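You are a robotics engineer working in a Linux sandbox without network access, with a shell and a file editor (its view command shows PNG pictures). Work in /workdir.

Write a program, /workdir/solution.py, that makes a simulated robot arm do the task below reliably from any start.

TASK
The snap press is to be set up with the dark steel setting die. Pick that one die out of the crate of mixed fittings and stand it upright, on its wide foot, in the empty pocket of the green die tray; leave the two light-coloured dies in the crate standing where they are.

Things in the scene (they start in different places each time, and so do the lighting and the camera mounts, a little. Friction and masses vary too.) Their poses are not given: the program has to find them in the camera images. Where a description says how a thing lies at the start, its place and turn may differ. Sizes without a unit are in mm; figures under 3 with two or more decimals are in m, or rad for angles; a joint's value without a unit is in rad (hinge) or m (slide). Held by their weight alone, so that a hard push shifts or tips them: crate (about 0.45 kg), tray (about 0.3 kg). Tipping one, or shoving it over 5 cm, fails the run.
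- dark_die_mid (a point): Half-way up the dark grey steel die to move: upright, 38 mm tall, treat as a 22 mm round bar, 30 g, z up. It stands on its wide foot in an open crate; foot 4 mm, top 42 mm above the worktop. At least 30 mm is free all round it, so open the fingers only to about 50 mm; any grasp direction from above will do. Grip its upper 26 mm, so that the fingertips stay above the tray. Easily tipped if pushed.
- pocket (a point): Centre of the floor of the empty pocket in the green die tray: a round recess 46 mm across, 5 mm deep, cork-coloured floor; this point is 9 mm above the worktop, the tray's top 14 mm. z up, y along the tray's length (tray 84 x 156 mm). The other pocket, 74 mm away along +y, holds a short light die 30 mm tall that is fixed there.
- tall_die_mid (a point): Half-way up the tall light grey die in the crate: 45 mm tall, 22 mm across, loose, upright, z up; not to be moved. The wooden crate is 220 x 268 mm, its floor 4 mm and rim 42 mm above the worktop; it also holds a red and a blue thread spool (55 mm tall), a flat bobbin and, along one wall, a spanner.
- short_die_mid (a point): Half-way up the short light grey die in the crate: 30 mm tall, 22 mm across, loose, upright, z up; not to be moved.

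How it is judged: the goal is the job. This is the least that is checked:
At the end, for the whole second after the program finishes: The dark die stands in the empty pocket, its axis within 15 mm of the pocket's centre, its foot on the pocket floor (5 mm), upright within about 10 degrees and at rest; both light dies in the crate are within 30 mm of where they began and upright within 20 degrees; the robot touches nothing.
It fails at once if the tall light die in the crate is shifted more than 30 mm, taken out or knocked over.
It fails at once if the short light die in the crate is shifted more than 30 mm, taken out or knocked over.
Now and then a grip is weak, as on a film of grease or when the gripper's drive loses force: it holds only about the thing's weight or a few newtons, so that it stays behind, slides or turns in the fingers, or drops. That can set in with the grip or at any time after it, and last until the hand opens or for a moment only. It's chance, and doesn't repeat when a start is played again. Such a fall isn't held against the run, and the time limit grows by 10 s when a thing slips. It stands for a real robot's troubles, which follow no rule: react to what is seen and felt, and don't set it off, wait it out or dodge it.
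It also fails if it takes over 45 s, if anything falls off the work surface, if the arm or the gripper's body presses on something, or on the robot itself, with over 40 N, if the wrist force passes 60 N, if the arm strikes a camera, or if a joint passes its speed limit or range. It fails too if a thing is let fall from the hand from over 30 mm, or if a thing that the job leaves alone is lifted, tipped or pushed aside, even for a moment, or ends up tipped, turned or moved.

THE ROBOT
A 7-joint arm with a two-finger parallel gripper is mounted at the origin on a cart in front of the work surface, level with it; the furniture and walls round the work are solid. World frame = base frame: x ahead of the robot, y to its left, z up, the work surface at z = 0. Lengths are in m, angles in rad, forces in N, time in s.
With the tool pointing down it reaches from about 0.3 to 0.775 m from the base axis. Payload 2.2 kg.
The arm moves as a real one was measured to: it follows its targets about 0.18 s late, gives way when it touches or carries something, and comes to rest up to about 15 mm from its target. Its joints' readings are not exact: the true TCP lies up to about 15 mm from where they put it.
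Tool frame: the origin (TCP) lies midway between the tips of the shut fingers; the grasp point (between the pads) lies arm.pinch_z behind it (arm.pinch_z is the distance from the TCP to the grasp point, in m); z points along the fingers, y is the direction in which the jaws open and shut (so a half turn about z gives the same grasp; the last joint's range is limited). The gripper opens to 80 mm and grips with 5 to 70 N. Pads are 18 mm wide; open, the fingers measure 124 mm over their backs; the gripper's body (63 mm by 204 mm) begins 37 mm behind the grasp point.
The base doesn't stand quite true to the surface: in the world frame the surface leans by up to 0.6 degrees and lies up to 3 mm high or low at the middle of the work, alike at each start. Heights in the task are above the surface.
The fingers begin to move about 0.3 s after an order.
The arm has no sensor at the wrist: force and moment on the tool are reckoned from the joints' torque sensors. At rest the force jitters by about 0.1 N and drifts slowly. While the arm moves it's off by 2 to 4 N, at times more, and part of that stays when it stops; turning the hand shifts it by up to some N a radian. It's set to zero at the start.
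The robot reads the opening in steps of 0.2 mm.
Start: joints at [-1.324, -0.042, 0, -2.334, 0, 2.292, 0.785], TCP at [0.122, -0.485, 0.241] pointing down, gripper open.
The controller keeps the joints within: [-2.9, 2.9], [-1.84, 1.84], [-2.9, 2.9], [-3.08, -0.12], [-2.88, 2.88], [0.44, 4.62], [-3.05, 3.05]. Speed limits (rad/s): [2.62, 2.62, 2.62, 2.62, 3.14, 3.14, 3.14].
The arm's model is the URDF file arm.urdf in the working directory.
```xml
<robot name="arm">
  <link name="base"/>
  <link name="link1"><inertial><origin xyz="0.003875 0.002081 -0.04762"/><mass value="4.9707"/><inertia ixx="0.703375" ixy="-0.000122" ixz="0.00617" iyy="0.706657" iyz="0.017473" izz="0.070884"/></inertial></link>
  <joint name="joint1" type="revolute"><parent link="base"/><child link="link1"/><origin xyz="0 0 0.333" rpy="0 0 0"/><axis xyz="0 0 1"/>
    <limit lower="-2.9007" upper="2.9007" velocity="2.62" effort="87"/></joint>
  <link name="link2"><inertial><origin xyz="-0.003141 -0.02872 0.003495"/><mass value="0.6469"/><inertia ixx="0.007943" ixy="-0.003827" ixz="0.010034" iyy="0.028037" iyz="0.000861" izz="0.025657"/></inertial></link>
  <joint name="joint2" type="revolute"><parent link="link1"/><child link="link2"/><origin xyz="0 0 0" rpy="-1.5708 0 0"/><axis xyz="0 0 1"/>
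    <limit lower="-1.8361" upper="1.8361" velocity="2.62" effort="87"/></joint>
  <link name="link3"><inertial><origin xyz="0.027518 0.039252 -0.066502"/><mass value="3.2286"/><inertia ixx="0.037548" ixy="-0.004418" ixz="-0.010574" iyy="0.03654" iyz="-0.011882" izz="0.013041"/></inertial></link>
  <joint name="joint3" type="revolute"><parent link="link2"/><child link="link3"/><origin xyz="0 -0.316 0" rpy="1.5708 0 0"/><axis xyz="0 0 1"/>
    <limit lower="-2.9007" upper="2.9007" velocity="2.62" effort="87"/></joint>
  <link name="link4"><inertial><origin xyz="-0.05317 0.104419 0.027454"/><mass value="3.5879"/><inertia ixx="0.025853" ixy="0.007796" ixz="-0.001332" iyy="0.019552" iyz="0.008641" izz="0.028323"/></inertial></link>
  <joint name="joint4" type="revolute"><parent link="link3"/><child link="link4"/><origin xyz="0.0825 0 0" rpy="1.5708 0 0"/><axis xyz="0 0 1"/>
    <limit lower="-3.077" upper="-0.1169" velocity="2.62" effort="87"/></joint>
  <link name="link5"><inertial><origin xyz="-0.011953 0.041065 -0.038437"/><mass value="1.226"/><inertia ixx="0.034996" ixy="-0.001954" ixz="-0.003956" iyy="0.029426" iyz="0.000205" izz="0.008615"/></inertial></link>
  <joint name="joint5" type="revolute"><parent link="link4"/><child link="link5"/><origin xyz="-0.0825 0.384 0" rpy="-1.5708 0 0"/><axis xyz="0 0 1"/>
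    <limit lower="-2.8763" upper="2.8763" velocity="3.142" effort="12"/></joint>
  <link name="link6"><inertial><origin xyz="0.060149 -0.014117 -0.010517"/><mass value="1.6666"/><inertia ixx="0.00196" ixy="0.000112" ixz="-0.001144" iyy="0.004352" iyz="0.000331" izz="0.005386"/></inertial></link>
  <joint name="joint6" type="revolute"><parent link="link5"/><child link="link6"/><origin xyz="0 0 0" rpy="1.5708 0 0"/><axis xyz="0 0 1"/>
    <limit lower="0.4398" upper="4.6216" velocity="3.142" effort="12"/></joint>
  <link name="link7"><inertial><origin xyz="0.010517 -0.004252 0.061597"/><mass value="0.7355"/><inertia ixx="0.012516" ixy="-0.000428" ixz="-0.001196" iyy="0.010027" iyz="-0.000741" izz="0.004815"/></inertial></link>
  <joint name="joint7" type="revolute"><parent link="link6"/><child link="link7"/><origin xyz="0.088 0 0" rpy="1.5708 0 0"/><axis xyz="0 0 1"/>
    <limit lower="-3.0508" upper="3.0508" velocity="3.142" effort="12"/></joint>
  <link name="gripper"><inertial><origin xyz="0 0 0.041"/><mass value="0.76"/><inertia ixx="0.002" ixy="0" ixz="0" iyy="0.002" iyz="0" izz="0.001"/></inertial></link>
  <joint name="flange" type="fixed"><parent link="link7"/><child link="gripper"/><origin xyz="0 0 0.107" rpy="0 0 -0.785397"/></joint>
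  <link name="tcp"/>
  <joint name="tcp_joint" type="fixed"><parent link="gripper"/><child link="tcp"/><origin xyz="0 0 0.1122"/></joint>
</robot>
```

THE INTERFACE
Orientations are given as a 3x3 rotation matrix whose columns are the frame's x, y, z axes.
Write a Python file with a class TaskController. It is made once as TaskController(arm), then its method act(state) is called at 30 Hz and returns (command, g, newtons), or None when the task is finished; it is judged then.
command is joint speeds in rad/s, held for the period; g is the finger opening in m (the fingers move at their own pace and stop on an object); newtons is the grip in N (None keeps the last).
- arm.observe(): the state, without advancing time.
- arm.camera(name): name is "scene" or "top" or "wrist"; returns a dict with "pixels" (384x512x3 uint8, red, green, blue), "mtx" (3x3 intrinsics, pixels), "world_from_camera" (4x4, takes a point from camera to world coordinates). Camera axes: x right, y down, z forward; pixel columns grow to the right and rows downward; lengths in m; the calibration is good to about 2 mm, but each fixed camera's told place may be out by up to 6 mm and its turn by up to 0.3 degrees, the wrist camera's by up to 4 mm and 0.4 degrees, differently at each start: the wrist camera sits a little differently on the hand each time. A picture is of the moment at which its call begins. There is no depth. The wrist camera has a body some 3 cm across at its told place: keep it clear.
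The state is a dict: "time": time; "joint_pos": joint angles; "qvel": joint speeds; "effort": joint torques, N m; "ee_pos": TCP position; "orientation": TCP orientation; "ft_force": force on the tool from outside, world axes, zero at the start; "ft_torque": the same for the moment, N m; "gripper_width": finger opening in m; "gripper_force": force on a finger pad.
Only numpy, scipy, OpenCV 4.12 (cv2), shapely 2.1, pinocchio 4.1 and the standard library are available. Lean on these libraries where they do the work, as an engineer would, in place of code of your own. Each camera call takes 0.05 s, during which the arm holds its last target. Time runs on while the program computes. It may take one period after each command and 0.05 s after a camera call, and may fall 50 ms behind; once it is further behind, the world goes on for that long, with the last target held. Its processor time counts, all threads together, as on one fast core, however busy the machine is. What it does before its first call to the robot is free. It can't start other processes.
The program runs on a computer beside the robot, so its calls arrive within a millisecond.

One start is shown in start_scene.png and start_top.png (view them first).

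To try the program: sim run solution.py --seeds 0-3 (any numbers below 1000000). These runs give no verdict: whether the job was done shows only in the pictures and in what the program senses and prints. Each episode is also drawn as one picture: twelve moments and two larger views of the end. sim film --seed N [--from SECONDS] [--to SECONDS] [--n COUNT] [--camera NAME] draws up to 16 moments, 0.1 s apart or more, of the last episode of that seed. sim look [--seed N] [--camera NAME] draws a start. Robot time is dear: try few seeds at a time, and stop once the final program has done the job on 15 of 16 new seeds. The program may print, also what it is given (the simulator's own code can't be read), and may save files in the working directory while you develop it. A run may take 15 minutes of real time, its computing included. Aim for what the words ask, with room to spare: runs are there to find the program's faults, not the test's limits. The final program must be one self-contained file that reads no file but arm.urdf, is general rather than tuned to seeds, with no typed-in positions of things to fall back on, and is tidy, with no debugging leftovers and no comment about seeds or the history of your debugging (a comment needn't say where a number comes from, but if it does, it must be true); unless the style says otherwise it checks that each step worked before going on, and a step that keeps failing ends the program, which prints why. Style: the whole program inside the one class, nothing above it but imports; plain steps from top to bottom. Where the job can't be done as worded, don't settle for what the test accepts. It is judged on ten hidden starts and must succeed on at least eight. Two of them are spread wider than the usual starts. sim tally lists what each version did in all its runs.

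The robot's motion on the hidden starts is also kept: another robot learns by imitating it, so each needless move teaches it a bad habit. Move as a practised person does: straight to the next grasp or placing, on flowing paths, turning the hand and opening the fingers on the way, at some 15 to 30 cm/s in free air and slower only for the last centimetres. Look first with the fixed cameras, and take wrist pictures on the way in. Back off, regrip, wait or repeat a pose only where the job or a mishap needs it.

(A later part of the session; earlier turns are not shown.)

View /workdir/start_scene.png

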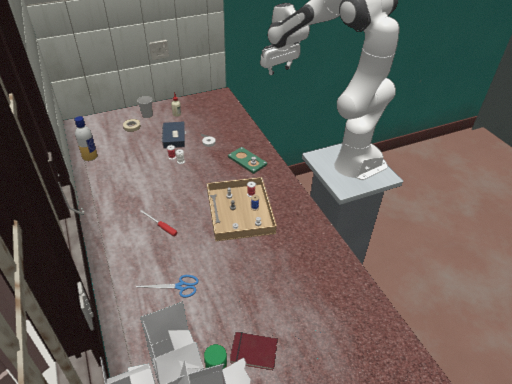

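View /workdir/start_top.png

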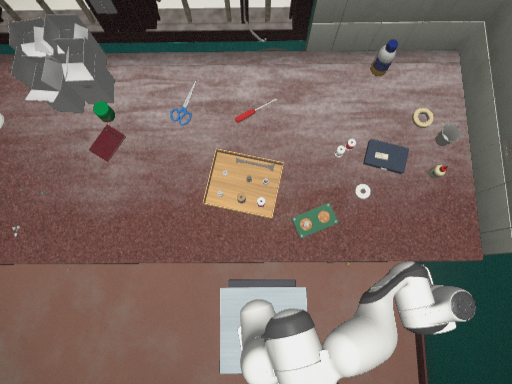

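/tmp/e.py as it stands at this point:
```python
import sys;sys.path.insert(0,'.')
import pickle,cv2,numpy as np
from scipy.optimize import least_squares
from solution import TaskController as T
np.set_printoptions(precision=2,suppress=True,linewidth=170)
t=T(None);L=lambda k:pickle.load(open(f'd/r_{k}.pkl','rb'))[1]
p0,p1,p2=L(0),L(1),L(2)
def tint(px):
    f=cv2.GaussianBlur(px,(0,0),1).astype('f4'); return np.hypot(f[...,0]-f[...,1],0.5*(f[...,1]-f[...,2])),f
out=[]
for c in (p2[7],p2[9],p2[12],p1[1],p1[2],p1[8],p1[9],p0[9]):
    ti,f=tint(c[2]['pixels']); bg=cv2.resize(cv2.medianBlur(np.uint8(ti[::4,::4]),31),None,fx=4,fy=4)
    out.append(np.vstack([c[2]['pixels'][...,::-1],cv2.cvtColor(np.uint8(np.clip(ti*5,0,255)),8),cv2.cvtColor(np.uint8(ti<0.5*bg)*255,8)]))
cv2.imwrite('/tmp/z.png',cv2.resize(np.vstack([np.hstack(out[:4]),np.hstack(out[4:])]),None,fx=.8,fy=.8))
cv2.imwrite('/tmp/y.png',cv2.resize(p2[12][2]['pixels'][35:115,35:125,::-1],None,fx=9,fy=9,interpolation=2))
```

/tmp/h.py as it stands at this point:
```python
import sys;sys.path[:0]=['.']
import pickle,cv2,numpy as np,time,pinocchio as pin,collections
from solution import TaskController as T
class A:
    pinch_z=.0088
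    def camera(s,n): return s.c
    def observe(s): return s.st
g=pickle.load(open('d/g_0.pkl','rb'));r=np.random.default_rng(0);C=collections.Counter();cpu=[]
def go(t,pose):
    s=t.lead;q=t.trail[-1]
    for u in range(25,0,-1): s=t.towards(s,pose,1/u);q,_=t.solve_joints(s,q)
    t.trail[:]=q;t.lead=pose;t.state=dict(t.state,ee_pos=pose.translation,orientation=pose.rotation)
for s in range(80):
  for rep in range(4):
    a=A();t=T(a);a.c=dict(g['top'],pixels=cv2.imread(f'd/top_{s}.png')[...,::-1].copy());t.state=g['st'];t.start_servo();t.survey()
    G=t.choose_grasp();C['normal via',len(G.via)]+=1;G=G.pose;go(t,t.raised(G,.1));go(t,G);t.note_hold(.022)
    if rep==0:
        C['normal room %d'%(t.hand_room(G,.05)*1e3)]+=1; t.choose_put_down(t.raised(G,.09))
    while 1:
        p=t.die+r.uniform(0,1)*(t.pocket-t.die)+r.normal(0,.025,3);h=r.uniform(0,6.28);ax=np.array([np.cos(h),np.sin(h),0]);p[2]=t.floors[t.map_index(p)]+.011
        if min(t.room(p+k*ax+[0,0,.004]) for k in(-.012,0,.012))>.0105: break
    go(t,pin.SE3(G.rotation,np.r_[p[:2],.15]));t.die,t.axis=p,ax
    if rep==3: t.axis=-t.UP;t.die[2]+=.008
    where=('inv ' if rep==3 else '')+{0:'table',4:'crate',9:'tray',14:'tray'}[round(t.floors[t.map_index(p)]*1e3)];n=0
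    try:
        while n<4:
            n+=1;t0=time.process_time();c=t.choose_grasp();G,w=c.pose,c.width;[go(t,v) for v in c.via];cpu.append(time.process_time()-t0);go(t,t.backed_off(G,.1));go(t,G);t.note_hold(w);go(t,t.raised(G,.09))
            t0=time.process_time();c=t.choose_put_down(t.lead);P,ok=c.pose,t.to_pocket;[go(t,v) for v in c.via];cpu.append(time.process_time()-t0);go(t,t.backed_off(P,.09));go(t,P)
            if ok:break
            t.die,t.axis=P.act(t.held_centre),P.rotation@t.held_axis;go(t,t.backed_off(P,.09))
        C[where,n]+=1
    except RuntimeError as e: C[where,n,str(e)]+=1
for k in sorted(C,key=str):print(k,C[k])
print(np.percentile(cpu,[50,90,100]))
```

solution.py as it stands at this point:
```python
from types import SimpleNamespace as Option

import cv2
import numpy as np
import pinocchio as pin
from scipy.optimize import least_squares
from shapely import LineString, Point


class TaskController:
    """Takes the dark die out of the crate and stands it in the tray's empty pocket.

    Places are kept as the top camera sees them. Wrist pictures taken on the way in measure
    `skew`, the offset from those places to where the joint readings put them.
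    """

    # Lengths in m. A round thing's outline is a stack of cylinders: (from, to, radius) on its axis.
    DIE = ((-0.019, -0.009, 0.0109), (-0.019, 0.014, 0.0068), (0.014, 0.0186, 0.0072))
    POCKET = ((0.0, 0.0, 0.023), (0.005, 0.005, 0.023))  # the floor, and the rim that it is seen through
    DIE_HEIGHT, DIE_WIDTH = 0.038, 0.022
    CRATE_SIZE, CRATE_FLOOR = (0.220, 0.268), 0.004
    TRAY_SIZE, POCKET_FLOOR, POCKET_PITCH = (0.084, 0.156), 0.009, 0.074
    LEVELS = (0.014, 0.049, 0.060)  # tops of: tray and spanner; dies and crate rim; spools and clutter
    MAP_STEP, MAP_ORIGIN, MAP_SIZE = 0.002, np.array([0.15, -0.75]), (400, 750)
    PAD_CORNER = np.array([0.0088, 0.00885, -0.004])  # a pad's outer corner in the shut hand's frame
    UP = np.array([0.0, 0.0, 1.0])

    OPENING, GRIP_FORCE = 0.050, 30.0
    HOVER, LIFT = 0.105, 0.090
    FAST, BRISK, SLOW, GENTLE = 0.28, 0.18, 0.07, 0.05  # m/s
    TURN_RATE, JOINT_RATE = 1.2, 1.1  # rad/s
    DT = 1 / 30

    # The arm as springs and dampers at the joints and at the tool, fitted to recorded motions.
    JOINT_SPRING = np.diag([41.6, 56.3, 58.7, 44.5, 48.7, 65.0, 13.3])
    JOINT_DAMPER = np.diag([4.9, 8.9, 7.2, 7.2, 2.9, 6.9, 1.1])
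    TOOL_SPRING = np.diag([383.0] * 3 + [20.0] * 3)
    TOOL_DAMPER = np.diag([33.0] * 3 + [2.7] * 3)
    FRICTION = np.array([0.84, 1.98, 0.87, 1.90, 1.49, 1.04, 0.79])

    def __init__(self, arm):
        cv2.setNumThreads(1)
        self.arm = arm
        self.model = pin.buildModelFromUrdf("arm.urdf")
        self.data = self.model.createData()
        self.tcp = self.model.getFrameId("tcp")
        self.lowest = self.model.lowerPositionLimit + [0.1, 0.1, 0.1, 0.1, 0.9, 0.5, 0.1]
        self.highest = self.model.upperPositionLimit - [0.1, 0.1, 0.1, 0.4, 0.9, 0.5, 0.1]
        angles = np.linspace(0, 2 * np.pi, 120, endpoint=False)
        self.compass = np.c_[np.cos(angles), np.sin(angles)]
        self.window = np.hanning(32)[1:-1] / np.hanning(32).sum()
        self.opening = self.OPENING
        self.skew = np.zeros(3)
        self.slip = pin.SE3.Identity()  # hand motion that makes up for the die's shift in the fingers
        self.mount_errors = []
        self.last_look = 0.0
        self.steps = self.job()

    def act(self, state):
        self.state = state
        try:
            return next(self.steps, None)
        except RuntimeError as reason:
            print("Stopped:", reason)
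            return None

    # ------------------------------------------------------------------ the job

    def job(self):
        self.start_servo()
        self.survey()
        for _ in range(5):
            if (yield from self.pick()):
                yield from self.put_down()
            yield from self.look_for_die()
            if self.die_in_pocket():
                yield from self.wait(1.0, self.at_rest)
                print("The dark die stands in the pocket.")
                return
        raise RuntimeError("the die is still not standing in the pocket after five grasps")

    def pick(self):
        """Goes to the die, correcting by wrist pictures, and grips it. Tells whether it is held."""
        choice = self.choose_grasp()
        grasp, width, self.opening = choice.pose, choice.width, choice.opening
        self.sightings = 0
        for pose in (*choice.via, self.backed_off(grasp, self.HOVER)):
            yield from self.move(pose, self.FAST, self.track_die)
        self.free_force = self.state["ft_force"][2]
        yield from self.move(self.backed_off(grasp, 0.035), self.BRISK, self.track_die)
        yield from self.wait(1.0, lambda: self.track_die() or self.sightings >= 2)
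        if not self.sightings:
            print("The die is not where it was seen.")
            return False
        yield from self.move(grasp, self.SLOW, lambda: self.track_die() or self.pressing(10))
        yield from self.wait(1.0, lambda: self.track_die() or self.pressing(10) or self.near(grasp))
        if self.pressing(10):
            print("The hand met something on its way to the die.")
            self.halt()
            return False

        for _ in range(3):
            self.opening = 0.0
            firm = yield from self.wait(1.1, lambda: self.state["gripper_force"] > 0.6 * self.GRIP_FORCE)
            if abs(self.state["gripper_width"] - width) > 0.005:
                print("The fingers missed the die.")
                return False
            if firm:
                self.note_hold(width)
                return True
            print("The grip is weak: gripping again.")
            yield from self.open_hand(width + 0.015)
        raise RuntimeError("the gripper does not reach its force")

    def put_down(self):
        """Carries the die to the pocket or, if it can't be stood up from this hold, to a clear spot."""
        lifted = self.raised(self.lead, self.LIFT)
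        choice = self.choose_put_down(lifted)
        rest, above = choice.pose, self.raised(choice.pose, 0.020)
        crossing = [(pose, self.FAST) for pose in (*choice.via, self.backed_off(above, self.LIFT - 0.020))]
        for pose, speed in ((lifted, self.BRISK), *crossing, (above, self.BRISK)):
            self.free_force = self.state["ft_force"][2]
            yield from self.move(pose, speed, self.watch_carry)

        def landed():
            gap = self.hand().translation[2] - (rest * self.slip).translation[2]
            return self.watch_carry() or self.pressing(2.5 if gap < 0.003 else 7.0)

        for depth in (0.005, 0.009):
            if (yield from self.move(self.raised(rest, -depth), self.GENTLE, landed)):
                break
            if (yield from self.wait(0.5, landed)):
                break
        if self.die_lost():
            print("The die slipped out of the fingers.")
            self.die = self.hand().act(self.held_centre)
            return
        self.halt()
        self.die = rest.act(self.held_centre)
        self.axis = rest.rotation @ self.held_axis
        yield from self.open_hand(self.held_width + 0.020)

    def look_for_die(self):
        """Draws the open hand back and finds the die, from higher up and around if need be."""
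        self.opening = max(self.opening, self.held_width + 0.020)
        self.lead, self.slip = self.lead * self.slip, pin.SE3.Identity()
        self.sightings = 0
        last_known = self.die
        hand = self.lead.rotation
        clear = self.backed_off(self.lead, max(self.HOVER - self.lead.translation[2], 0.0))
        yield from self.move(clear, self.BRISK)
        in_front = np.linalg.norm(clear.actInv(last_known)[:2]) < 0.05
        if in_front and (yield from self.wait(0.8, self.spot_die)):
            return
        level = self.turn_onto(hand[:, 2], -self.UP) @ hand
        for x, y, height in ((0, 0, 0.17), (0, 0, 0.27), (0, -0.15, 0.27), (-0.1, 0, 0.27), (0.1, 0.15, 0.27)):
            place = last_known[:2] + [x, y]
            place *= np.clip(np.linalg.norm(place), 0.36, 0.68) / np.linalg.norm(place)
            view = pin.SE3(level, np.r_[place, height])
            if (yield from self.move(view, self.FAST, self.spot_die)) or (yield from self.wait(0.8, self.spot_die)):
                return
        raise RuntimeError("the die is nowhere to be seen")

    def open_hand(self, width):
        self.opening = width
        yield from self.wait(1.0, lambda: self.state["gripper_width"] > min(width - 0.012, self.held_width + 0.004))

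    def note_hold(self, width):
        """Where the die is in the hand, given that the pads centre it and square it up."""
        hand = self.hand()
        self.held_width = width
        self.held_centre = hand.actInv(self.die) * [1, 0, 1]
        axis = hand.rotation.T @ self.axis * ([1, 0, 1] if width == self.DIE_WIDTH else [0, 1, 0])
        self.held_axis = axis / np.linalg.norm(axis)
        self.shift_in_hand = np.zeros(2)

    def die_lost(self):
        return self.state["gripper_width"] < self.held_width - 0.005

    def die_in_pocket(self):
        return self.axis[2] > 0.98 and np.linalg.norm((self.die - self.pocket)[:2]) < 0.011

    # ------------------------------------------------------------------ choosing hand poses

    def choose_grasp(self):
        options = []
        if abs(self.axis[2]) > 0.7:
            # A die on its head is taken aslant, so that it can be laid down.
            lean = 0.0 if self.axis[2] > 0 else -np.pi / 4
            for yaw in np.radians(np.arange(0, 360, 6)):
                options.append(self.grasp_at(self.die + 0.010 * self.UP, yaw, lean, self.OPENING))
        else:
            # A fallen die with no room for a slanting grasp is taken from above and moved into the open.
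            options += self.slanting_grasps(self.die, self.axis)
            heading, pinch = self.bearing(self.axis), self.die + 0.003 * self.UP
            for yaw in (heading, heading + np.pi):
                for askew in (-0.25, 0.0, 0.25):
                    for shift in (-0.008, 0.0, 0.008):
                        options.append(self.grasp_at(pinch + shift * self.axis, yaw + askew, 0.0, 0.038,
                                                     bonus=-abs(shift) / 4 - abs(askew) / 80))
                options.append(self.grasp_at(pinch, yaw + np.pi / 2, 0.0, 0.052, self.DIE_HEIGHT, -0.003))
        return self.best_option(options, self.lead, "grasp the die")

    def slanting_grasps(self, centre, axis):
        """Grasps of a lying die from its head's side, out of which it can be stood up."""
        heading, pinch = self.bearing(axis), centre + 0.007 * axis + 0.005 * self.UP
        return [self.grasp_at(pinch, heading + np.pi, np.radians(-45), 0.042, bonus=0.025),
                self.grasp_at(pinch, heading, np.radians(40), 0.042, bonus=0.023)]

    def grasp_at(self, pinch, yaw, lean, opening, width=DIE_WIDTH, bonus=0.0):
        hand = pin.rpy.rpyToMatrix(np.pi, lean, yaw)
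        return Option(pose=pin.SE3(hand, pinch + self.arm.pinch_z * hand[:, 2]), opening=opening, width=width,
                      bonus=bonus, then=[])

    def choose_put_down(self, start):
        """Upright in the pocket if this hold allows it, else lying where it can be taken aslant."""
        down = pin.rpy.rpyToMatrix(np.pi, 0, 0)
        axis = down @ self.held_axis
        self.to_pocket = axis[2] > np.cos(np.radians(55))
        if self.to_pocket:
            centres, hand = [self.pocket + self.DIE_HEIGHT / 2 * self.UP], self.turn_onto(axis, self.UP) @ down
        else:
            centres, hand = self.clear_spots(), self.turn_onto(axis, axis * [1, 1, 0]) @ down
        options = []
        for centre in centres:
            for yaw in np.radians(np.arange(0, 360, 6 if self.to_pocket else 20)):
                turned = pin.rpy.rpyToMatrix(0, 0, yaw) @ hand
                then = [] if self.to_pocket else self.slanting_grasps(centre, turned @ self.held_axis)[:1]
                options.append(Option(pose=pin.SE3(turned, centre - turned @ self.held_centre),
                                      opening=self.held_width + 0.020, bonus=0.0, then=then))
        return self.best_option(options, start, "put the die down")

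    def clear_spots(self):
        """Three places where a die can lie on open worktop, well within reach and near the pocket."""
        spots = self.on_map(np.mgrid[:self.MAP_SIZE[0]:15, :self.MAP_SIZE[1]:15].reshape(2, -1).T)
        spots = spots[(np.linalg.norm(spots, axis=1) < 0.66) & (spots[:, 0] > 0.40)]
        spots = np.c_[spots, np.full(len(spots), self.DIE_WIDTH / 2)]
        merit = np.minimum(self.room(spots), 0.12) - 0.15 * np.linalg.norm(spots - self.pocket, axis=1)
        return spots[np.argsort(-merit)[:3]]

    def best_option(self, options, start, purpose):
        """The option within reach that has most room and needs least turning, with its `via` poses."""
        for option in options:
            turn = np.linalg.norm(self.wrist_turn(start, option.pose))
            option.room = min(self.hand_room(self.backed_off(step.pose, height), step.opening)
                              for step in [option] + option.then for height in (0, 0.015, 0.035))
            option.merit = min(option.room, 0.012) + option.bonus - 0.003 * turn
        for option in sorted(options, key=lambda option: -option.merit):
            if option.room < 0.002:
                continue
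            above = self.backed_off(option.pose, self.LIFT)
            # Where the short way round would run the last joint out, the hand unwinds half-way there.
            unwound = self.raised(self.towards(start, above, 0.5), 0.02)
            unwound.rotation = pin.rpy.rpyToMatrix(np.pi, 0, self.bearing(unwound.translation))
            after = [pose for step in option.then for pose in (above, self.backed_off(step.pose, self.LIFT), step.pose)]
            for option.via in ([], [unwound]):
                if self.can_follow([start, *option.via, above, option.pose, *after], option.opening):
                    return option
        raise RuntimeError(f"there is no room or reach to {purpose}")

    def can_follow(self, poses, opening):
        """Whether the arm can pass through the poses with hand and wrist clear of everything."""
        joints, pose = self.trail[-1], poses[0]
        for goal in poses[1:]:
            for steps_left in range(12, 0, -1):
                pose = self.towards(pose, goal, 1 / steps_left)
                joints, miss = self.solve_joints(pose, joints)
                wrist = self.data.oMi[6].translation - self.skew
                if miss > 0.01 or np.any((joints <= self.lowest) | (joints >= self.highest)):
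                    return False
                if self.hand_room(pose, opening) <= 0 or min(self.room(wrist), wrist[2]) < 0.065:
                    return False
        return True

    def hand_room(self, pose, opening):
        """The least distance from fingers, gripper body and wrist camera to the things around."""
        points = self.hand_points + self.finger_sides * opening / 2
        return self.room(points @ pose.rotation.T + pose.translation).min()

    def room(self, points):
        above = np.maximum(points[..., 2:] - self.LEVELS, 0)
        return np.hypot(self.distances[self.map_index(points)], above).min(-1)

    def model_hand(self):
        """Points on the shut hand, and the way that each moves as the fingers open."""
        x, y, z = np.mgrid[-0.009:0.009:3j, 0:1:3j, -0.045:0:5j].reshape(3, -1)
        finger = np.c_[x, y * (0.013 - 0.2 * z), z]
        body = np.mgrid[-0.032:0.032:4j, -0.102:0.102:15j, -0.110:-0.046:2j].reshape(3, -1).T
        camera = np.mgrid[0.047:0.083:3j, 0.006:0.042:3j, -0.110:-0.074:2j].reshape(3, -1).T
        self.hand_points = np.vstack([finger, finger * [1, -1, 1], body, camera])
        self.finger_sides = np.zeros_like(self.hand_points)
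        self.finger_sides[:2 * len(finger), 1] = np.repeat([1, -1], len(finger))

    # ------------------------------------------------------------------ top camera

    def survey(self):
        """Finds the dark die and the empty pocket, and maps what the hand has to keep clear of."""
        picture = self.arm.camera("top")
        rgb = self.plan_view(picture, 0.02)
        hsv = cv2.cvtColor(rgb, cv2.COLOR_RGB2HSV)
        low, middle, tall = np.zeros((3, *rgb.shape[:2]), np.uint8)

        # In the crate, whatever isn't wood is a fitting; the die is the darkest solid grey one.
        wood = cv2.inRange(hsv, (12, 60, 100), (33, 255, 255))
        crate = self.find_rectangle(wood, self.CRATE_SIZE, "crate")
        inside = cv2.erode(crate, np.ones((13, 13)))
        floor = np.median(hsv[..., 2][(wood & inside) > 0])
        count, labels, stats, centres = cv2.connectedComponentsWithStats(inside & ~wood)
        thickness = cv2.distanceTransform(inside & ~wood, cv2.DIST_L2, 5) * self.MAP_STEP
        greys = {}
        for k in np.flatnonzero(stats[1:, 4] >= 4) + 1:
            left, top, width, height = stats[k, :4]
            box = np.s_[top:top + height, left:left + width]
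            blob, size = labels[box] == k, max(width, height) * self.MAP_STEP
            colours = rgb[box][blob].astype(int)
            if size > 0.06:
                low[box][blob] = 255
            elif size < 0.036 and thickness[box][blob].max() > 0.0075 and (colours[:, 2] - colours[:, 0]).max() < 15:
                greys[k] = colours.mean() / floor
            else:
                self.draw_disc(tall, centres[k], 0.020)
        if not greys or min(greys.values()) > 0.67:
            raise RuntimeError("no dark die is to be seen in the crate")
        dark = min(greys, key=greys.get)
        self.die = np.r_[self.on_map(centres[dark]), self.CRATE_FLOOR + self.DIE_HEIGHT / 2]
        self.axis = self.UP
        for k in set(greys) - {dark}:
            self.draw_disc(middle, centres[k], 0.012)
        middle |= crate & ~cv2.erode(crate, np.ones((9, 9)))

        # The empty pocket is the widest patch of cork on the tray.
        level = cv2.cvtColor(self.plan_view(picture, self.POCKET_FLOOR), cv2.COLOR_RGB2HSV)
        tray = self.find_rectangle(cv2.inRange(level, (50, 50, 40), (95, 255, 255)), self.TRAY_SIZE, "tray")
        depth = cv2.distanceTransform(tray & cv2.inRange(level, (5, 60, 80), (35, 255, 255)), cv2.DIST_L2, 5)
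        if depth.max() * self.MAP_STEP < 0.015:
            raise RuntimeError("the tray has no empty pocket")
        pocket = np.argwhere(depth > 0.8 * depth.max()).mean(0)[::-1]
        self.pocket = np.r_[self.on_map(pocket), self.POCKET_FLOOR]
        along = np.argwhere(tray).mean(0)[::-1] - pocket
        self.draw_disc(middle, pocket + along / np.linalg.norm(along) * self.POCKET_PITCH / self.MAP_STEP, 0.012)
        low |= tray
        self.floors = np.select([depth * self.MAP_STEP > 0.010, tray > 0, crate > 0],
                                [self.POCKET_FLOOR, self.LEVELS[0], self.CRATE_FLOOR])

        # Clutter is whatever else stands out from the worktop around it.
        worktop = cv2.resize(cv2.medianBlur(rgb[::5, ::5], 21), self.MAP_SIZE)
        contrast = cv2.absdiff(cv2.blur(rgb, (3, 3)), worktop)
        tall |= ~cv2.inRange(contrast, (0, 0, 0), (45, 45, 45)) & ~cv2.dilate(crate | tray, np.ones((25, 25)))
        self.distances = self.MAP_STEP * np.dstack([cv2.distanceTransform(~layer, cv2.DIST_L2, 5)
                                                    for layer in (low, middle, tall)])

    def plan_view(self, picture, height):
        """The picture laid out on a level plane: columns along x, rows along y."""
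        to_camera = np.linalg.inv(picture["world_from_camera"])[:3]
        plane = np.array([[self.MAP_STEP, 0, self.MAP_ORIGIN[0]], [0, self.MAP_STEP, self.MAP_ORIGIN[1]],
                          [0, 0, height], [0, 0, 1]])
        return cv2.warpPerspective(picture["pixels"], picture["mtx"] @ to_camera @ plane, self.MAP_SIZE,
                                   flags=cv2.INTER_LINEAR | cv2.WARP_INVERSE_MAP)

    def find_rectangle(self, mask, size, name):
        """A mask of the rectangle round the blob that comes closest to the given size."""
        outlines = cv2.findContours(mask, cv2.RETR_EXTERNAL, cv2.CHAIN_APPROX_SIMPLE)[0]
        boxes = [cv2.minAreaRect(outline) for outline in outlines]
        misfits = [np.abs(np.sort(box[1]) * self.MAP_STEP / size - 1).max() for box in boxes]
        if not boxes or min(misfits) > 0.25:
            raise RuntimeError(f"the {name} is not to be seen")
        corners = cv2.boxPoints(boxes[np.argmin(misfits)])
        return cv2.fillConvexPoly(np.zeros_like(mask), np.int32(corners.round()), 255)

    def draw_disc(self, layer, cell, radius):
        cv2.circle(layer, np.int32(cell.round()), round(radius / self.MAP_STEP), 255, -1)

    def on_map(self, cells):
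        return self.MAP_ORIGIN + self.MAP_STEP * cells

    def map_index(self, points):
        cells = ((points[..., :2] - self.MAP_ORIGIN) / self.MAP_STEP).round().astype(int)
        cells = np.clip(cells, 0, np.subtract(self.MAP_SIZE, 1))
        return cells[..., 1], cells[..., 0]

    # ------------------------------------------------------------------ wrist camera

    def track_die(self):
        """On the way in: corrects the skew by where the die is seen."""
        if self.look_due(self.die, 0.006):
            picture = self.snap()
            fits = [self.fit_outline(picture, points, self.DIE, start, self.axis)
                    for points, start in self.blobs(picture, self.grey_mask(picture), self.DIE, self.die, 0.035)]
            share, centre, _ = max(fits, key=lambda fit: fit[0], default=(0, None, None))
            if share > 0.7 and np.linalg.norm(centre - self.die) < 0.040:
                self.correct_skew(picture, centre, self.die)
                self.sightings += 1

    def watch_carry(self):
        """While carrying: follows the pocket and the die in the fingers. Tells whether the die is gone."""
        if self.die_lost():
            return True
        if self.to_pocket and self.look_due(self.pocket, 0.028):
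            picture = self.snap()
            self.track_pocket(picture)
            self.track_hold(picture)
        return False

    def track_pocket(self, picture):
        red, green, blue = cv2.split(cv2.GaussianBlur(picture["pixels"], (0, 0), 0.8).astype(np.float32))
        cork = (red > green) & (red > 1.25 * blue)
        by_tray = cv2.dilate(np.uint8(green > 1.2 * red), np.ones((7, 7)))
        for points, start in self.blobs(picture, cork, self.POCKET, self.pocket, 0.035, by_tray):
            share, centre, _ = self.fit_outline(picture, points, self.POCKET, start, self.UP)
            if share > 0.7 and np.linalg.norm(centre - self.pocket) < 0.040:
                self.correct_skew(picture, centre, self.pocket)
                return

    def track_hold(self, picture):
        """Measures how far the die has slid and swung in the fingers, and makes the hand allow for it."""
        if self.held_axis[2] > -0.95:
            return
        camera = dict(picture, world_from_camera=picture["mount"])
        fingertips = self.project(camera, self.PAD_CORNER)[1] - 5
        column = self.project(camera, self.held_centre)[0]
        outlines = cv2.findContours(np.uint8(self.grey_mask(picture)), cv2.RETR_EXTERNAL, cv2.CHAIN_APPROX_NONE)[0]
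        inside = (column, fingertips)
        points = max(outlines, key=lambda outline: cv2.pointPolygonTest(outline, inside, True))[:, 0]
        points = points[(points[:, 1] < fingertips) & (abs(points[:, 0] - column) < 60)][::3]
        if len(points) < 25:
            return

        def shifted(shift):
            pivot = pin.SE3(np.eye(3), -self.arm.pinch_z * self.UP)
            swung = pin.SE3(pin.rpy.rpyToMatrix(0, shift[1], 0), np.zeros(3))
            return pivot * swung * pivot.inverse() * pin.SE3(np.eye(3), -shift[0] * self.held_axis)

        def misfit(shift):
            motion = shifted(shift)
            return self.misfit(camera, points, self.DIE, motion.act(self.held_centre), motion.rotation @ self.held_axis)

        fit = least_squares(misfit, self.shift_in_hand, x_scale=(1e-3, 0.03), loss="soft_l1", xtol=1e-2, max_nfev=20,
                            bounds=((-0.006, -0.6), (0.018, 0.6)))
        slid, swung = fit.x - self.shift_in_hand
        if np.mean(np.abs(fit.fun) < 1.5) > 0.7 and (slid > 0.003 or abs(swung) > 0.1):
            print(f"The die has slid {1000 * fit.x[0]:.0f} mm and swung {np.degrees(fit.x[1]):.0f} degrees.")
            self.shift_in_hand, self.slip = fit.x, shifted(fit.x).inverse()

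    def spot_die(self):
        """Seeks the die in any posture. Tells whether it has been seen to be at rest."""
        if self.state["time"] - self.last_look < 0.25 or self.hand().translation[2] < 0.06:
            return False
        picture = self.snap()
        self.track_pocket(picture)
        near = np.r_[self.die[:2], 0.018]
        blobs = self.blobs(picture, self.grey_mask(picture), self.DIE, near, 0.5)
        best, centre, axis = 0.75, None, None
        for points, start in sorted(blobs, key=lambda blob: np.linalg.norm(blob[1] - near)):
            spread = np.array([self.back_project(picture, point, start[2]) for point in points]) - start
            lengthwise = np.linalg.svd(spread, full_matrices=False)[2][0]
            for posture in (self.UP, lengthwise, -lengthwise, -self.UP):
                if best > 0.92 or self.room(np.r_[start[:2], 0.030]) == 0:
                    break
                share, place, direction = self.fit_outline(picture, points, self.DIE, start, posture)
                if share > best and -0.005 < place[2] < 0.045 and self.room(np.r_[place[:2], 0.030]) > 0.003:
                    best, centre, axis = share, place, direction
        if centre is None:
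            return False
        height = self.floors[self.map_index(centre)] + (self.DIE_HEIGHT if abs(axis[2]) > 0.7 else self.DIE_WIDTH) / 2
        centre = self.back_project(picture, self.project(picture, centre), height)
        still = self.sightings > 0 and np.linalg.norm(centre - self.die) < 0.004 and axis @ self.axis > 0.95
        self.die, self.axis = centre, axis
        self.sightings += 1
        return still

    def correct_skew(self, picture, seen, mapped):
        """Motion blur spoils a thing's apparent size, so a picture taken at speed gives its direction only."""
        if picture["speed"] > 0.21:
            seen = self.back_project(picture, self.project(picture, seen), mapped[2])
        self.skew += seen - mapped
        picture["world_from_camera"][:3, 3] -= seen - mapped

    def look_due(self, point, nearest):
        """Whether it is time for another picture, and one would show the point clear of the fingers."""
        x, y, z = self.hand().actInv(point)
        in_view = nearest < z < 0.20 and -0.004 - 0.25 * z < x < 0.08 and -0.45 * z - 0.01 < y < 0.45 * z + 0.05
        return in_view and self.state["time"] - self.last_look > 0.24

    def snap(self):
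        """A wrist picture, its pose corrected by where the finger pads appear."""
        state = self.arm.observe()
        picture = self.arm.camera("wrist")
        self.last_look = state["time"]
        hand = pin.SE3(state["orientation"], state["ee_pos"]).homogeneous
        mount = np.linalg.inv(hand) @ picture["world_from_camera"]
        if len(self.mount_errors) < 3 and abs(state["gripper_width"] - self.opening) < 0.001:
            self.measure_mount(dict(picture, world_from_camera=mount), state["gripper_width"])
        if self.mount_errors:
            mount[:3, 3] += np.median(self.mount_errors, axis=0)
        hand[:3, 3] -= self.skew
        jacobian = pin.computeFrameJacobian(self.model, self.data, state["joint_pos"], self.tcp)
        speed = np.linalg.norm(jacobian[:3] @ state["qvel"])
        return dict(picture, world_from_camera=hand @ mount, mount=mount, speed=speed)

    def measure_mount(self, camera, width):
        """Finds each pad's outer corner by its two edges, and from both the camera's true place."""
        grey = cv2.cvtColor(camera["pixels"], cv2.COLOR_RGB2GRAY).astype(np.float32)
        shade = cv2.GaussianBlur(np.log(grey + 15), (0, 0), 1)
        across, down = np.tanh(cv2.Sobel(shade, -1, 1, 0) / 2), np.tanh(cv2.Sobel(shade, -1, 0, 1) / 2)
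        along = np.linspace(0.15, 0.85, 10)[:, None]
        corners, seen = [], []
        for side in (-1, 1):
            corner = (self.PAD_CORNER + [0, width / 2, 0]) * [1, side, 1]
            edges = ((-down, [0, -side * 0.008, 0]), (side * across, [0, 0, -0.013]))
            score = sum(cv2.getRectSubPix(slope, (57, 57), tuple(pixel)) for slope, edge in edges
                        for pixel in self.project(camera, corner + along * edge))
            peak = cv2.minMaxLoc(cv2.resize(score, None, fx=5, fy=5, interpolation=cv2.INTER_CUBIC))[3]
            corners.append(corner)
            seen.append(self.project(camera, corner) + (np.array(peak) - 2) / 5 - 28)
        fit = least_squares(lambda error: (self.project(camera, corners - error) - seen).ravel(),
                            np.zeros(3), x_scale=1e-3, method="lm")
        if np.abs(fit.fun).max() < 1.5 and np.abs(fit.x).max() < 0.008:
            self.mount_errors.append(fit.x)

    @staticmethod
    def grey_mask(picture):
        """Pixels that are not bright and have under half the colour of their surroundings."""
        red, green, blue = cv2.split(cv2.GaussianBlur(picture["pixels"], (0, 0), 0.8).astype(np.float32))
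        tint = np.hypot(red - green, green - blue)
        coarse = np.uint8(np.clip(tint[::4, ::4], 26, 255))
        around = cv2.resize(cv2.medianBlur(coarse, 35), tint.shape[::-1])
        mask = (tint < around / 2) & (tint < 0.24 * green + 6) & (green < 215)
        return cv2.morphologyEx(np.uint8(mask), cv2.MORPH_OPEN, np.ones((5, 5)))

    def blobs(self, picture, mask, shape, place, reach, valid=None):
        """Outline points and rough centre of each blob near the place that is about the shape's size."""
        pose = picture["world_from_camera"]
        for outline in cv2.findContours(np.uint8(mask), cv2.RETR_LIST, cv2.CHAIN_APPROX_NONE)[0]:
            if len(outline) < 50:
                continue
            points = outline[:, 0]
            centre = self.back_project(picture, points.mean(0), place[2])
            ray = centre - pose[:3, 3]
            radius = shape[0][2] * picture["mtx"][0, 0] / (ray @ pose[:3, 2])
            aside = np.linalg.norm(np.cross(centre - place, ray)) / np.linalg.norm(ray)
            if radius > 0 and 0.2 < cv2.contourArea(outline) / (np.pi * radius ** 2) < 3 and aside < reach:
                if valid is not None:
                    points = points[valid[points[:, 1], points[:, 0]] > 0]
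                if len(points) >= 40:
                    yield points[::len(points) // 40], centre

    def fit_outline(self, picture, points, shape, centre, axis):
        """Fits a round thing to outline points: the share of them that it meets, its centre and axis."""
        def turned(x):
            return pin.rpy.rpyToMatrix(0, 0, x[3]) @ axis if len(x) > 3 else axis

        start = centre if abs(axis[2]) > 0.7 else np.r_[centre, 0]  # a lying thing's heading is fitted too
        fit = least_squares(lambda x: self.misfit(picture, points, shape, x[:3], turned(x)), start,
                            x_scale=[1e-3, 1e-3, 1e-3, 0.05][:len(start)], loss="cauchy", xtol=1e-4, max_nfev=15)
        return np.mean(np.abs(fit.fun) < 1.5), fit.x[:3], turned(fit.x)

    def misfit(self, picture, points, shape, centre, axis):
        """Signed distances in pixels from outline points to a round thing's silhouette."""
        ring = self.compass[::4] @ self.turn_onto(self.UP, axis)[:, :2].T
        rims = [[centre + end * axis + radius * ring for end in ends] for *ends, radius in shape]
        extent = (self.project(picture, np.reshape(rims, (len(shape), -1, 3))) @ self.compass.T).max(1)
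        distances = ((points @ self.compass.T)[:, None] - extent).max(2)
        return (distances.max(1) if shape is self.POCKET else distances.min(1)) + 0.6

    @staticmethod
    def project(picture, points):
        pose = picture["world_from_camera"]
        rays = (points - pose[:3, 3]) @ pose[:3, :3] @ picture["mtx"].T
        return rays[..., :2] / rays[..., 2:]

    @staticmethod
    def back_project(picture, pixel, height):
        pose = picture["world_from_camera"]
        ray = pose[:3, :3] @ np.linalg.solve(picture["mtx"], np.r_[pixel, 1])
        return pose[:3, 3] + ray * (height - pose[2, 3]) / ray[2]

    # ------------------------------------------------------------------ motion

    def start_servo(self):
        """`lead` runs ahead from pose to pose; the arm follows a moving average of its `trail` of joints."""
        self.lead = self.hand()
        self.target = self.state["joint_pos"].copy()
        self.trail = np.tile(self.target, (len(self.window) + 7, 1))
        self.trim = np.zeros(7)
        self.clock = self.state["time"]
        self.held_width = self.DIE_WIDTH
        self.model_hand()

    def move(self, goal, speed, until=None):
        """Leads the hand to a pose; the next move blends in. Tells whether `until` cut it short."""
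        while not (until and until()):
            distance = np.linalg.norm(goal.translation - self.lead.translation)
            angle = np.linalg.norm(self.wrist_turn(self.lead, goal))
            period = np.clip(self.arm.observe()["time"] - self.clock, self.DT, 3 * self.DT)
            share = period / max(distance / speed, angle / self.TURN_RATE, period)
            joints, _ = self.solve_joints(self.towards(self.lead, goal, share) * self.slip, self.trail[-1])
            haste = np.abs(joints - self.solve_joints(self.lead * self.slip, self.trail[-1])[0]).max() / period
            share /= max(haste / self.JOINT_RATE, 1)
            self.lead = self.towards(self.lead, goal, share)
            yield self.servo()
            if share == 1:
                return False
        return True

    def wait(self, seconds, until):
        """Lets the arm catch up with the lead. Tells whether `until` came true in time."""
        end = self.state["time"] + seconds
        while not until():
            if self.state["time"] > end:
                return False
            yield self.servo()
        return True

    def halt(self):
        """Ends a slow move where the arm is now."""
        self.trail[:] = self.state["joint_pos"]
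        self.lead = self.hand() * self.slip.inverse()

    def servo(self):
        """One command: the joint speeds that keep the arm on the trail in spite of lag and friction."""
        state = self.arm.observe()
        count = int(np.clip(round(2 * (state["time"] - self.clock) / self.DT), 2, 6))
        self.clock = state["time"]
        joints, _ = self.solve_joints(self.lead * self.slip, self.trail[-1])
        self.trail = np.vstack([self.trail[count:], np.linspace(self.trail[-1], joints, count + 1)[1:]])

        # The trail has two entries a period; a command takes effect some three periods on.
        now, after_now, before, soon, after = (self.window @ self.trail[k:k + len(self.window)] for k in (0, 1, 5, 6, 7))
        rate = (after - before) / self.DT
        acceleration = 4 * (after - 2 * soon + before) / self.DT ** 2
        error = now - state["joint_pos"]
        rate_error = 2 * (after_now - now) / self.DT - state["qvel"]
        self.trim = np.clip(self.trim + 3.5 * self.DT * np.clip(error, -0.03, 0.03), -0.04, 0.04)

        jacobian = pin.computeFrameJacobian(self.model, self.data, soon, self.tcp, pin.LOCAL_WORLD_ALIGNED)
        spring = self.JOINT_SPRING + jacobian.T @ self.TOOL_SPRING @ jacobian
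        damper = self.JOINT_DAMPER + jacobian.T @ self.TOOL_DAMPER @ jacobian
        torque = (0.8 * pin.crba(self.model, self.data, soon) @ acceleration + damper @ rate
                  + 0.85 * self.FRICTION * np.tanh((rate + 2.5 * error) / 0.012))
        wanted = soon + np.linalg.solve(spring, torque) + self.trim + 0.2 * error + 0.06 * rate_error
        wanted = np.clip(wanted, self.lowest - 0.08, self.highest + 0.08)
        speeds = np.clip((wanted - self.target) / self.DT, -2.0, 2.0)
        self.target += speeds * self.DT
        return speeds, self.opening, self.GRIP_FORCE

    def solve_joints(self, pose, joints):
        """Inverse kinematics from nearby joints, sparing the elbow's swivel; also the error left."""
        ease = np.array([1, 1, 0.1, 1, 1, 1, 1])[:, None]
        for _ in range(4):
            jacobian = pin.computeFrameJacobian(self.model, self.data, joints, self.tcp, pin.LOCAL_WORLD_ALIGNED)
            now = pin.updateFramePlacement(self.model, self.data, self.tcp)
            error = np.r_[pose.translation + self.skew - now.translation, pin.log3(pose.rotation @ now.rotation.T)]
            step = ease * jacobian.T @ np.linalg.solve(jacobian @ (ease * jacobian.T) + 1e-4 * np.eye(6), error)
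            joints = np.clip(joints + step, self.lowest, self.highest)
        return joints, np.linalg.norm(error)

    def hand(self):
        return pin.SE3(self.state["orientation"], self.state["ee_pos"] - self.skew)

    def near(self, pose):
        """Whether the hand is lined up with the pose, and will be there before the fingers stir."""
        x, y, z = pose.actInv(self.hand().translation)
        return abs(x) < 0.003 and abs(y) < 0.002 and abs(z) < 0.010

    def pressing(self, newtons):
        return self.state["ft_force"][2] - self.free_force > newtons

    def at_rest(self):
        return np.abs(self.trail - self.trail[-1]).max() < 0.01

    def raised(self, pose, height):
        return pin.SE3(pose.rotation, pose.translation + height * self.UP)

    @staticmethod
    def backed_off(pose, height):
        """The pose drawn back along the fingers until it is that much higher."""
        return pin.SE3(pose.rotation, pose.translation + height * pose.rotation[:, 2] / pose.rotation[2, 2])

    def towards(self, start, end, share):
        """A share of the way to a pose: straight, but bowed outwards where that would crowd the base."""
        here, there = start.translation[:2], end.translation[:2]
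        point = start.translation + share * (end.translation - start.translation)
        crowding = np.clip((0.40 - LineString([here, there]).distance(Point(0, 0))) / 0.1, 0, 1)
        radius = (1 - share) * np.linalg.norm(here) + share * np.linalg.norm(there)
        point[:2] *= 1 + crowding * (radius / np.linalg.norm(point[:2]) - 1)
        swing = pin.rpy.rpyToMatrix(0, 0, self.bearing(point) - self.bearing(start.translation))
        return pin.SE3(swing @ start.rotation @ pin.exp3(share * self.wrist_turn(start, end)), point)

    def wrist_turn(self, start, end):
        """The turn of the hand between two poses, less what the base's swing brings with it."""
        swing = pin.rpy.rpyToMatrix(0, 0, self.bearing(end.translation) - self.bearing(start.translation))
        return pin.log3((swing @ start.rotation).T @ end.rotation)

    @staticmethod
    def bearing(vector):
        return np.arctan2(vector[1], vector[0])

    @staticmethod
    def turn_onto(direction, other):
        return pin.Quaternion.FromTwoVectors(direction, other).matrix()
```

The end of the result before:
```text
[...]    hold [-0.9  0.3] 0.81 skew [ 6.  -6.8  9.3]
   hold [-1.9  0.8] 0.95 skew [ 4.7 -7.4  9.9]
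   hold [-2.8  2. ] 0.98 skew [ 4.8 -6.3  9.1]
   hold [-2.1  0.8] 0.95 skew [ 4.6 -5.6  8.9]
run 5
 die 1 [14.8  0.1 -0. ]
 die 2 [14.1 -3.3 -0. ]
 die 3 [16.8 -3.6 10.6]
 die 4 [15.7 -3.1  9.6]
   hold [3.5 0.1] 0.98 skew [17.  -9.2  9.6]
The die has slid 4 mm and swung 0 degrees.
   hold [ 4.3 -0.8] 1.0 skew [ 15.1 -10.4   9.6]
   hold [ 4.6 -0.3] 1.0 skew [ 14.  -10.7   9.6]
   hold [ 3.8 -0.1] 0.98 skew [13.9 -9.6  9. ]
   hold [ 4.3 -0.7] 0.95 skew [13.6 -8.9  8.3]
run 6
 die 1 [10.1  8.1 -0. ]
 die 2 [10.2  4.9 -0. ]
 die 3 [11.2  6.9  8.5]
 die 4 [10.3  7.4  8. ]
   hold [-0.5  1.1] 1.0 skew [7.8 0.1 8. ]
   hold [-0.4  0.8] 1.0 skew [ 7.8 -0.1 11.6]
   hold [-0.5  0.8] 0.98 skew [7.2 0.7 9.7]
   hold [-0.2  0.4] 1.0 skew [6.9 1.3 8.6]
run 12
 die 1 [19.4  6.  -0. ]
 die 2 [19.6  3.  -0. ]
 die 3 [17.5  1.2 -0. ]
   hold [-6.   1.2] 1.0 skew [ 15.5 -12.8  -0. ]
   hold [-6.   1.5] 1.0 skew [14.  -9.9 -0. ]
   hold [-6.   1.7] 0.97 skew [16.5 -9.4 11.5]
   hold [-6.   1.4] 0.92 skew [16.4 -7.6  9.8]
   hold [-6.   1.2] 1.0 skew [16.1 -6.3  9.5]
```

```bash
cd /workdir; python - <<'E'
s=open('solution.py').read()
def R(a,b):
    global s
    assert s.count(a)==1,a
    s=s.replace(a,b)
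R("        self.skew = np.zeros(3)\n","        self.skew = 0.010 * self.UP  # errs on the high side until it has been measured\n")
R("0.28, 0.18, 0.07, 0.05","0.28, 0.16, 0.07, 0.05")
R('''        if picture["speed"] > 0.21:''','''        if not picture["sharp"]:''')
R('''        speed = np.linalg.norm(jacobian[:3] @ state["qvel"])
''','''        sharp = np.linalg.norm(jacobian[:3] @ state["qvel"]) < 0.20
''')
R("speed=speed)","sharp=sharp)")
R('''                self.correct_skew(picture, centre, self.die)
                self.sightings += 1''','''                self.correct_skew(picture, centre, self.die)
                self.sightings += picture["sharp"]''')
R('''        yield from self.wait(1.0, lambda: self.track_die() or self.sightings >= 2)
        if not self.sightings:''','''        if not (yield from self.wait(1.0, lambda: self.track_die() or self.sightings > 0)):''')
open('solution.py','w').write(s)
E
python mkdev.py; sim run dev.py --seeds 11-14 | grep -v drawn; cat > sk.py <<'E'
import pickle,sys,numpy as np
for k in sys.argv[1:]:
  l,p=pickle.load(open(f'd/r_{k}.pkl','rb'));o=None;print('run',k)
  for s in l:
    v=(s['aim']*1e3).round(1).tolist()
    if v!=o: print(' ',round(s['time'],2),v,round(s['ee_pos'][2]*1e3)); o=v
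  g=[s for s in l if s['gripper_force']>20][0];print('  min z before grip vs at grip',(min(s['ee_pos'][2] for s in l if s['time']<g['time'])-g['ee_pos'][2])*1e3)
E
python sk.py 13 14 15 16
```

```text
seed 11: ran (10.92 s)
  peaks (forces smoothed over 0.04 s; joint_speed as a share of its limit): {'wrist_N': 8.1, 'joint_speed': 0.25}
  printed:
    0.00 grasp the die [480.6 184.   24.2] rpy [180.  -0.  18.] via 0 room 14.0
    4.77 held [-0.3 -0.   1.1] [ 0.  0. -1.] sightings 4 skew [19.7  2.   8.4]
    4.77 put the die down [ 527.7 -194.5   29.1] rpy [-180.   -0.  -24.] via 0 room 15.1
    8.12 halt at [ 1.2 -0.3 -1.1] f 3.6
    9.30 seen [ 1.4 -0.9 19. ] [0. 0. 1.] skew [16.3 -8.3 12.9]
    The dark die stands in the pocket.
    /workdir/d/r_14.pkl mount 3 [0.1 0.  0.3] maxcpu [20.1 21.4 22.1 43.7]
seed 12: ran (10.48 s)
  peaks (forces smoothed over 0.04 s; joint_speed as a share of its limit): {'wrist_N': 7.55, 'joint_speed': 0.29}
  printed:
    0.00 grasp the die [415.1 109.9  24.2] rpy [180.   0.  42.] via 0 room 10.8
    4.53 held [-0.2  0.   0.7] [-0. -0. -1.] sightings 4 skew [ 9.3 -3.4  7.6]
    4.53 put the die down [ 580.3 -203.2   28.7] rpy [-180.    0.    6.] via 0 room 14.7
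    7.72 halt at [ 0.7  0.2 -0.8] f 2.7
    8.90 seen [ 1.5 -0.5 19. ] [0. 0. 1.] skew [  7.7 -12.8  11.3]
    The dark die stands in the pocket.
    /workdir/d/r_15.pkl mount 3 [0. 0. 0.] maxcpu [20.1 21.8 27.6 65.1]
seed 13: ran (11.87 s)
  peaks (forces smoothed over 0.04 s; joint_speed as a share of its limit): {'wrist_N': 9.15, 'joint_speed': 0.31}
  printed:
    0.00 grasp the die [562.9 312.   24.2] rpy [180.  -0.  66.] via 0 room 12.5
    5.33 held [ 0.3 -0.   0.9] [-0. -0. -1.] sightings 4 skew [-0.7 -3.7  9.3]
    5.33 put the die down [ 520.3 -197.1   28.9] rpy [-180.    0.   18.] via 0 room 14.9
    9.07 halt at [ 1.2 -0.1 -0.9] f 3.7
    10.25 seen [ 1.9 -0.5 19. ] [0. 0. 1.] skew [ -2.4 -11.3  10.5]
    The dark die stands in the pocket.
    /workdir/d/r_16.pkl mount 3 [0.1 0.  0. ] maxcpu [20.4 20.5 69.6 90.3]
seed 14: ran (10.85 s)
  peaks (forces smoothed over 0.04 s; joint_speed as a share of its limit): {'wrist_N': 7.56, 'joint_speed': 0.25}
  printed:
    0.00 grasp the die [482.1  78.2  24.2] rpy [180.  -0.  18.] via 0 room 10.2
    4.37 held [ 0.2 -0.   0.6] [-0. -0. -1.] sightings 4 skew [12.3 -7.3  7.7]
    4.37 put the die down [ 414.9 -291.3   28.6] rpy [180.    0.1 -24. ] via 0 room 14.5
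    8.05 halt at [ 0.8 -0.5 -2.2] f 2.6
    9.27 seen [ 1.4 -1.3 19. ] [0. 0. 1.] skew [  7.2 -15.2  11.9]
    The dark die stands in the pocket.
    /workdir/d/r_13.pkl mount 3 [0.1 0.  0.4] maxcpu [18.5 20.5 61.8 69.4]
4 run
run 13
  0.0 [0.0, 0.0, 10.0] 240
  2.58 [13.1, -9.9, 10.0] 150
  2.83 [14.3, -9.0, 10.6] 138
  3.08 [13.7, -8.3, 9.0] 108
  3.33 [12.9, -7.7, 8.2] 69
  3.58 [12.3, -7.3, 7.7] 50
  6.27 [8.5, -13.9, 7.7] 125
  6.52 [6.8, -14.2, 7.7] 126
  6.77 [7.6, -15.5, 13.2] 113
  7.02 [7.4, -14.4, 11.2] 74
  7.27 [7.2, -13.7, 10.0] 53
  9.02 [7.2, -14.3, 11.0] 72
  9.27 [7.2, -15.2, 11.9] 111
  min z before grip vs at grip -0.1852975370355489
run 14
  0.0 [0.0, 0.0, 10.0] 240
  3.05 [21.1, 1.7, 10.0] 148
  3.3 [21.4, 2.0, 5.7] 136
  3.55 [21.1, 0.8, 6.8] 102
  3.8 [20.0, 1.8, 7.8] 61
  4.05 [19.7, 2.0, 8.4] 45
  6.67 [17.9, -10.0, 8.4] 125
  6.92 [16.4, -10.1, 8.4] 127
  7.17 [16.4, -9.2, 11.1] 114
  7.42 [16.3, -7.3, 9.6] 75
  7.67 [16.0, -6.4, 9.5] 52
  9.05 [16.4, -7.2, 13.1] 70
  9.3 [16.3, -8.3, 12.9] 108
  min z before grip vs at grip -0.7305481085378775
run 15
  0.0 [0.0, 0.0, 10.0] 240
  2.75 [10.0, -7.3, 10.0] 149
  3.0 [11.3, -5.2, 11.7] 139
  3.25 [10.8, -4.3, 9.4] 108
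  3.5 [9.9, -3.7, 8.2] 70
  3.75 [9.3, -3.4, 7.6] 50
  6.33 [9.0, -11.7, 7.6] 124
  6.58 [7.2, -12.5, 7.6] 126
  6.83 [7.9, -13.0, 11.9] 113
  7.08 [7.4, -11.9, 10.3] 73
  7.33 [7.3, -11.3, 9.7] 53
  8.65 [7.6, -11.8, 10.6] 70
  8.9 [7.7, -12.8, 11.3] 108
  min z before grip vs at grip -0.5826712106632194
run 16
  0.0 [0.0, 0.0, 10.0] 240
  3.55 [1.3, -5.0, 10.0] 147
  3.8 [2.5, -4.7, 12.1] 138
  4.05 [1.3, -4.3, 10.2] 107
  4.3 [0.2, -3.7, 10.0] 71
  4.55 [-0.7, -3.7, 9.3] 52
  7.83 [-1.1, -10.9, 9.3] 127
  8.08 [-1.6, -11.2, 11.4] 121
  8.33 [-2.5, -10.6, 10.1] 87
  8.58 [-3.0, -9.5, 8.8] 55
  10.0 [-2.9, -10.0, 9.4] 69
  10.25 [-2.4, -11.3, 10.5] 107
  min z before grip vs at grip -0.18388571840885493
```

```bash
cd /workdir; cat > /tmp/m.py <<'E'
exec(open('/tmp/h.py').read().split('for s in range(80)')[0])
def sv(im):
    a=A();t=T(a);a.c=dict(g['top'],pixels=im);t.state=g['st'];t.start_servo();t.survey();return t
ims=[cv2.imread(f'd/top_{s}.png')[...,::-1].copy() for s in range(80)];ref=[sv(i) for i in ims]
for gain in([.6]*3,[.75]*3,[1.15]*3,[1.3]*3,[1.06,1,.9],[.94,1,1.08],[1,1.06,1],[1.03,.95,1.03]):
    C=collections.Counter()
    for im,t0 in zip(ims,ref):
        try:
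            t=sv(np.uint8(np.clip(im*gain,0,255)));C['ok' if np.linalg.norm(t.die-t0.die)<.005 and np.linalg.norm(t.pocket-t0.pocket)<.005 else 'WRONG']+=1
        except RuntimeError as e:C[str(e)]+=1
    print(gain,dict(C))
for R in(.3,.33,.36,.7,.74,.76,.78,.8):
    out=[]
    for b in(-.3,.2,.6,.9):
        t=sv(ims[0]);t.distances[:]=1;t.die=np.array([R*np.cos(b),R*np.sin(b),.023])
        try: c=t.choose_grasp();go(t,t.raised(c.pose,.105));q=t.trail[-1][3];go(t,c.pose);t.note_hold(.022);t.choose_put_down(t.raised(c.pose,.09));out.append(round(float(q),2))
        except RuntimeError as e: out.append(str(e)[-12:])
    print(R,out)
E
python /tmp/m.py
```

```text
[0.6, 0.6, 0.6] {'ok': 79, 'WRONG': 1}
[0.75, 0.75, 0.75] {'ok': 80}
[1.15, 1.15, 1.15] {'ok': 80}
[1.3, 1.3, 1.3] {'ok': 79, 'no dark die is to be seen in the crate': 1}
[1.06, 1, 0.9] {'no dark die is to be seen in the crate': 52, 'the crate is not to be seen': 11, 'WRONG': 10, 'ok': 7}
[0.94, 1, 1.08] {'ok': 65, 'no dark die is to be seen in the crate': 15}
[1, 1.06, 1] {'ok': 76, 'the crate is not to be seen': 4}
[1.03, 0.95, 1.03] {'ok': 69, 'the crate is not to be seen': 5, 'no dark die is to be seen in the crate': 5, 'the tray is not to be seen': 1}
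0.3 ['rasp the die', 'rasp the die', 'rasp the die', 'rasp the die']
0.33 [-2.94, -2.94, -2.94, -2.94]
0.36 [-2.85, -2.85, -2.85, -2.85]
0.7 [-1.58, -1.58, -1.57, -1.57]
0.74 [-1.34, -1.34, -1.34, -1.34]
0.76 [-1.2, -1.2, -1.19, -1.19]
0.78 [-1.02, -1.02, -1.02, -1.02]
0.8 [-0.74, -0.74, -0.74, -0.74]
```

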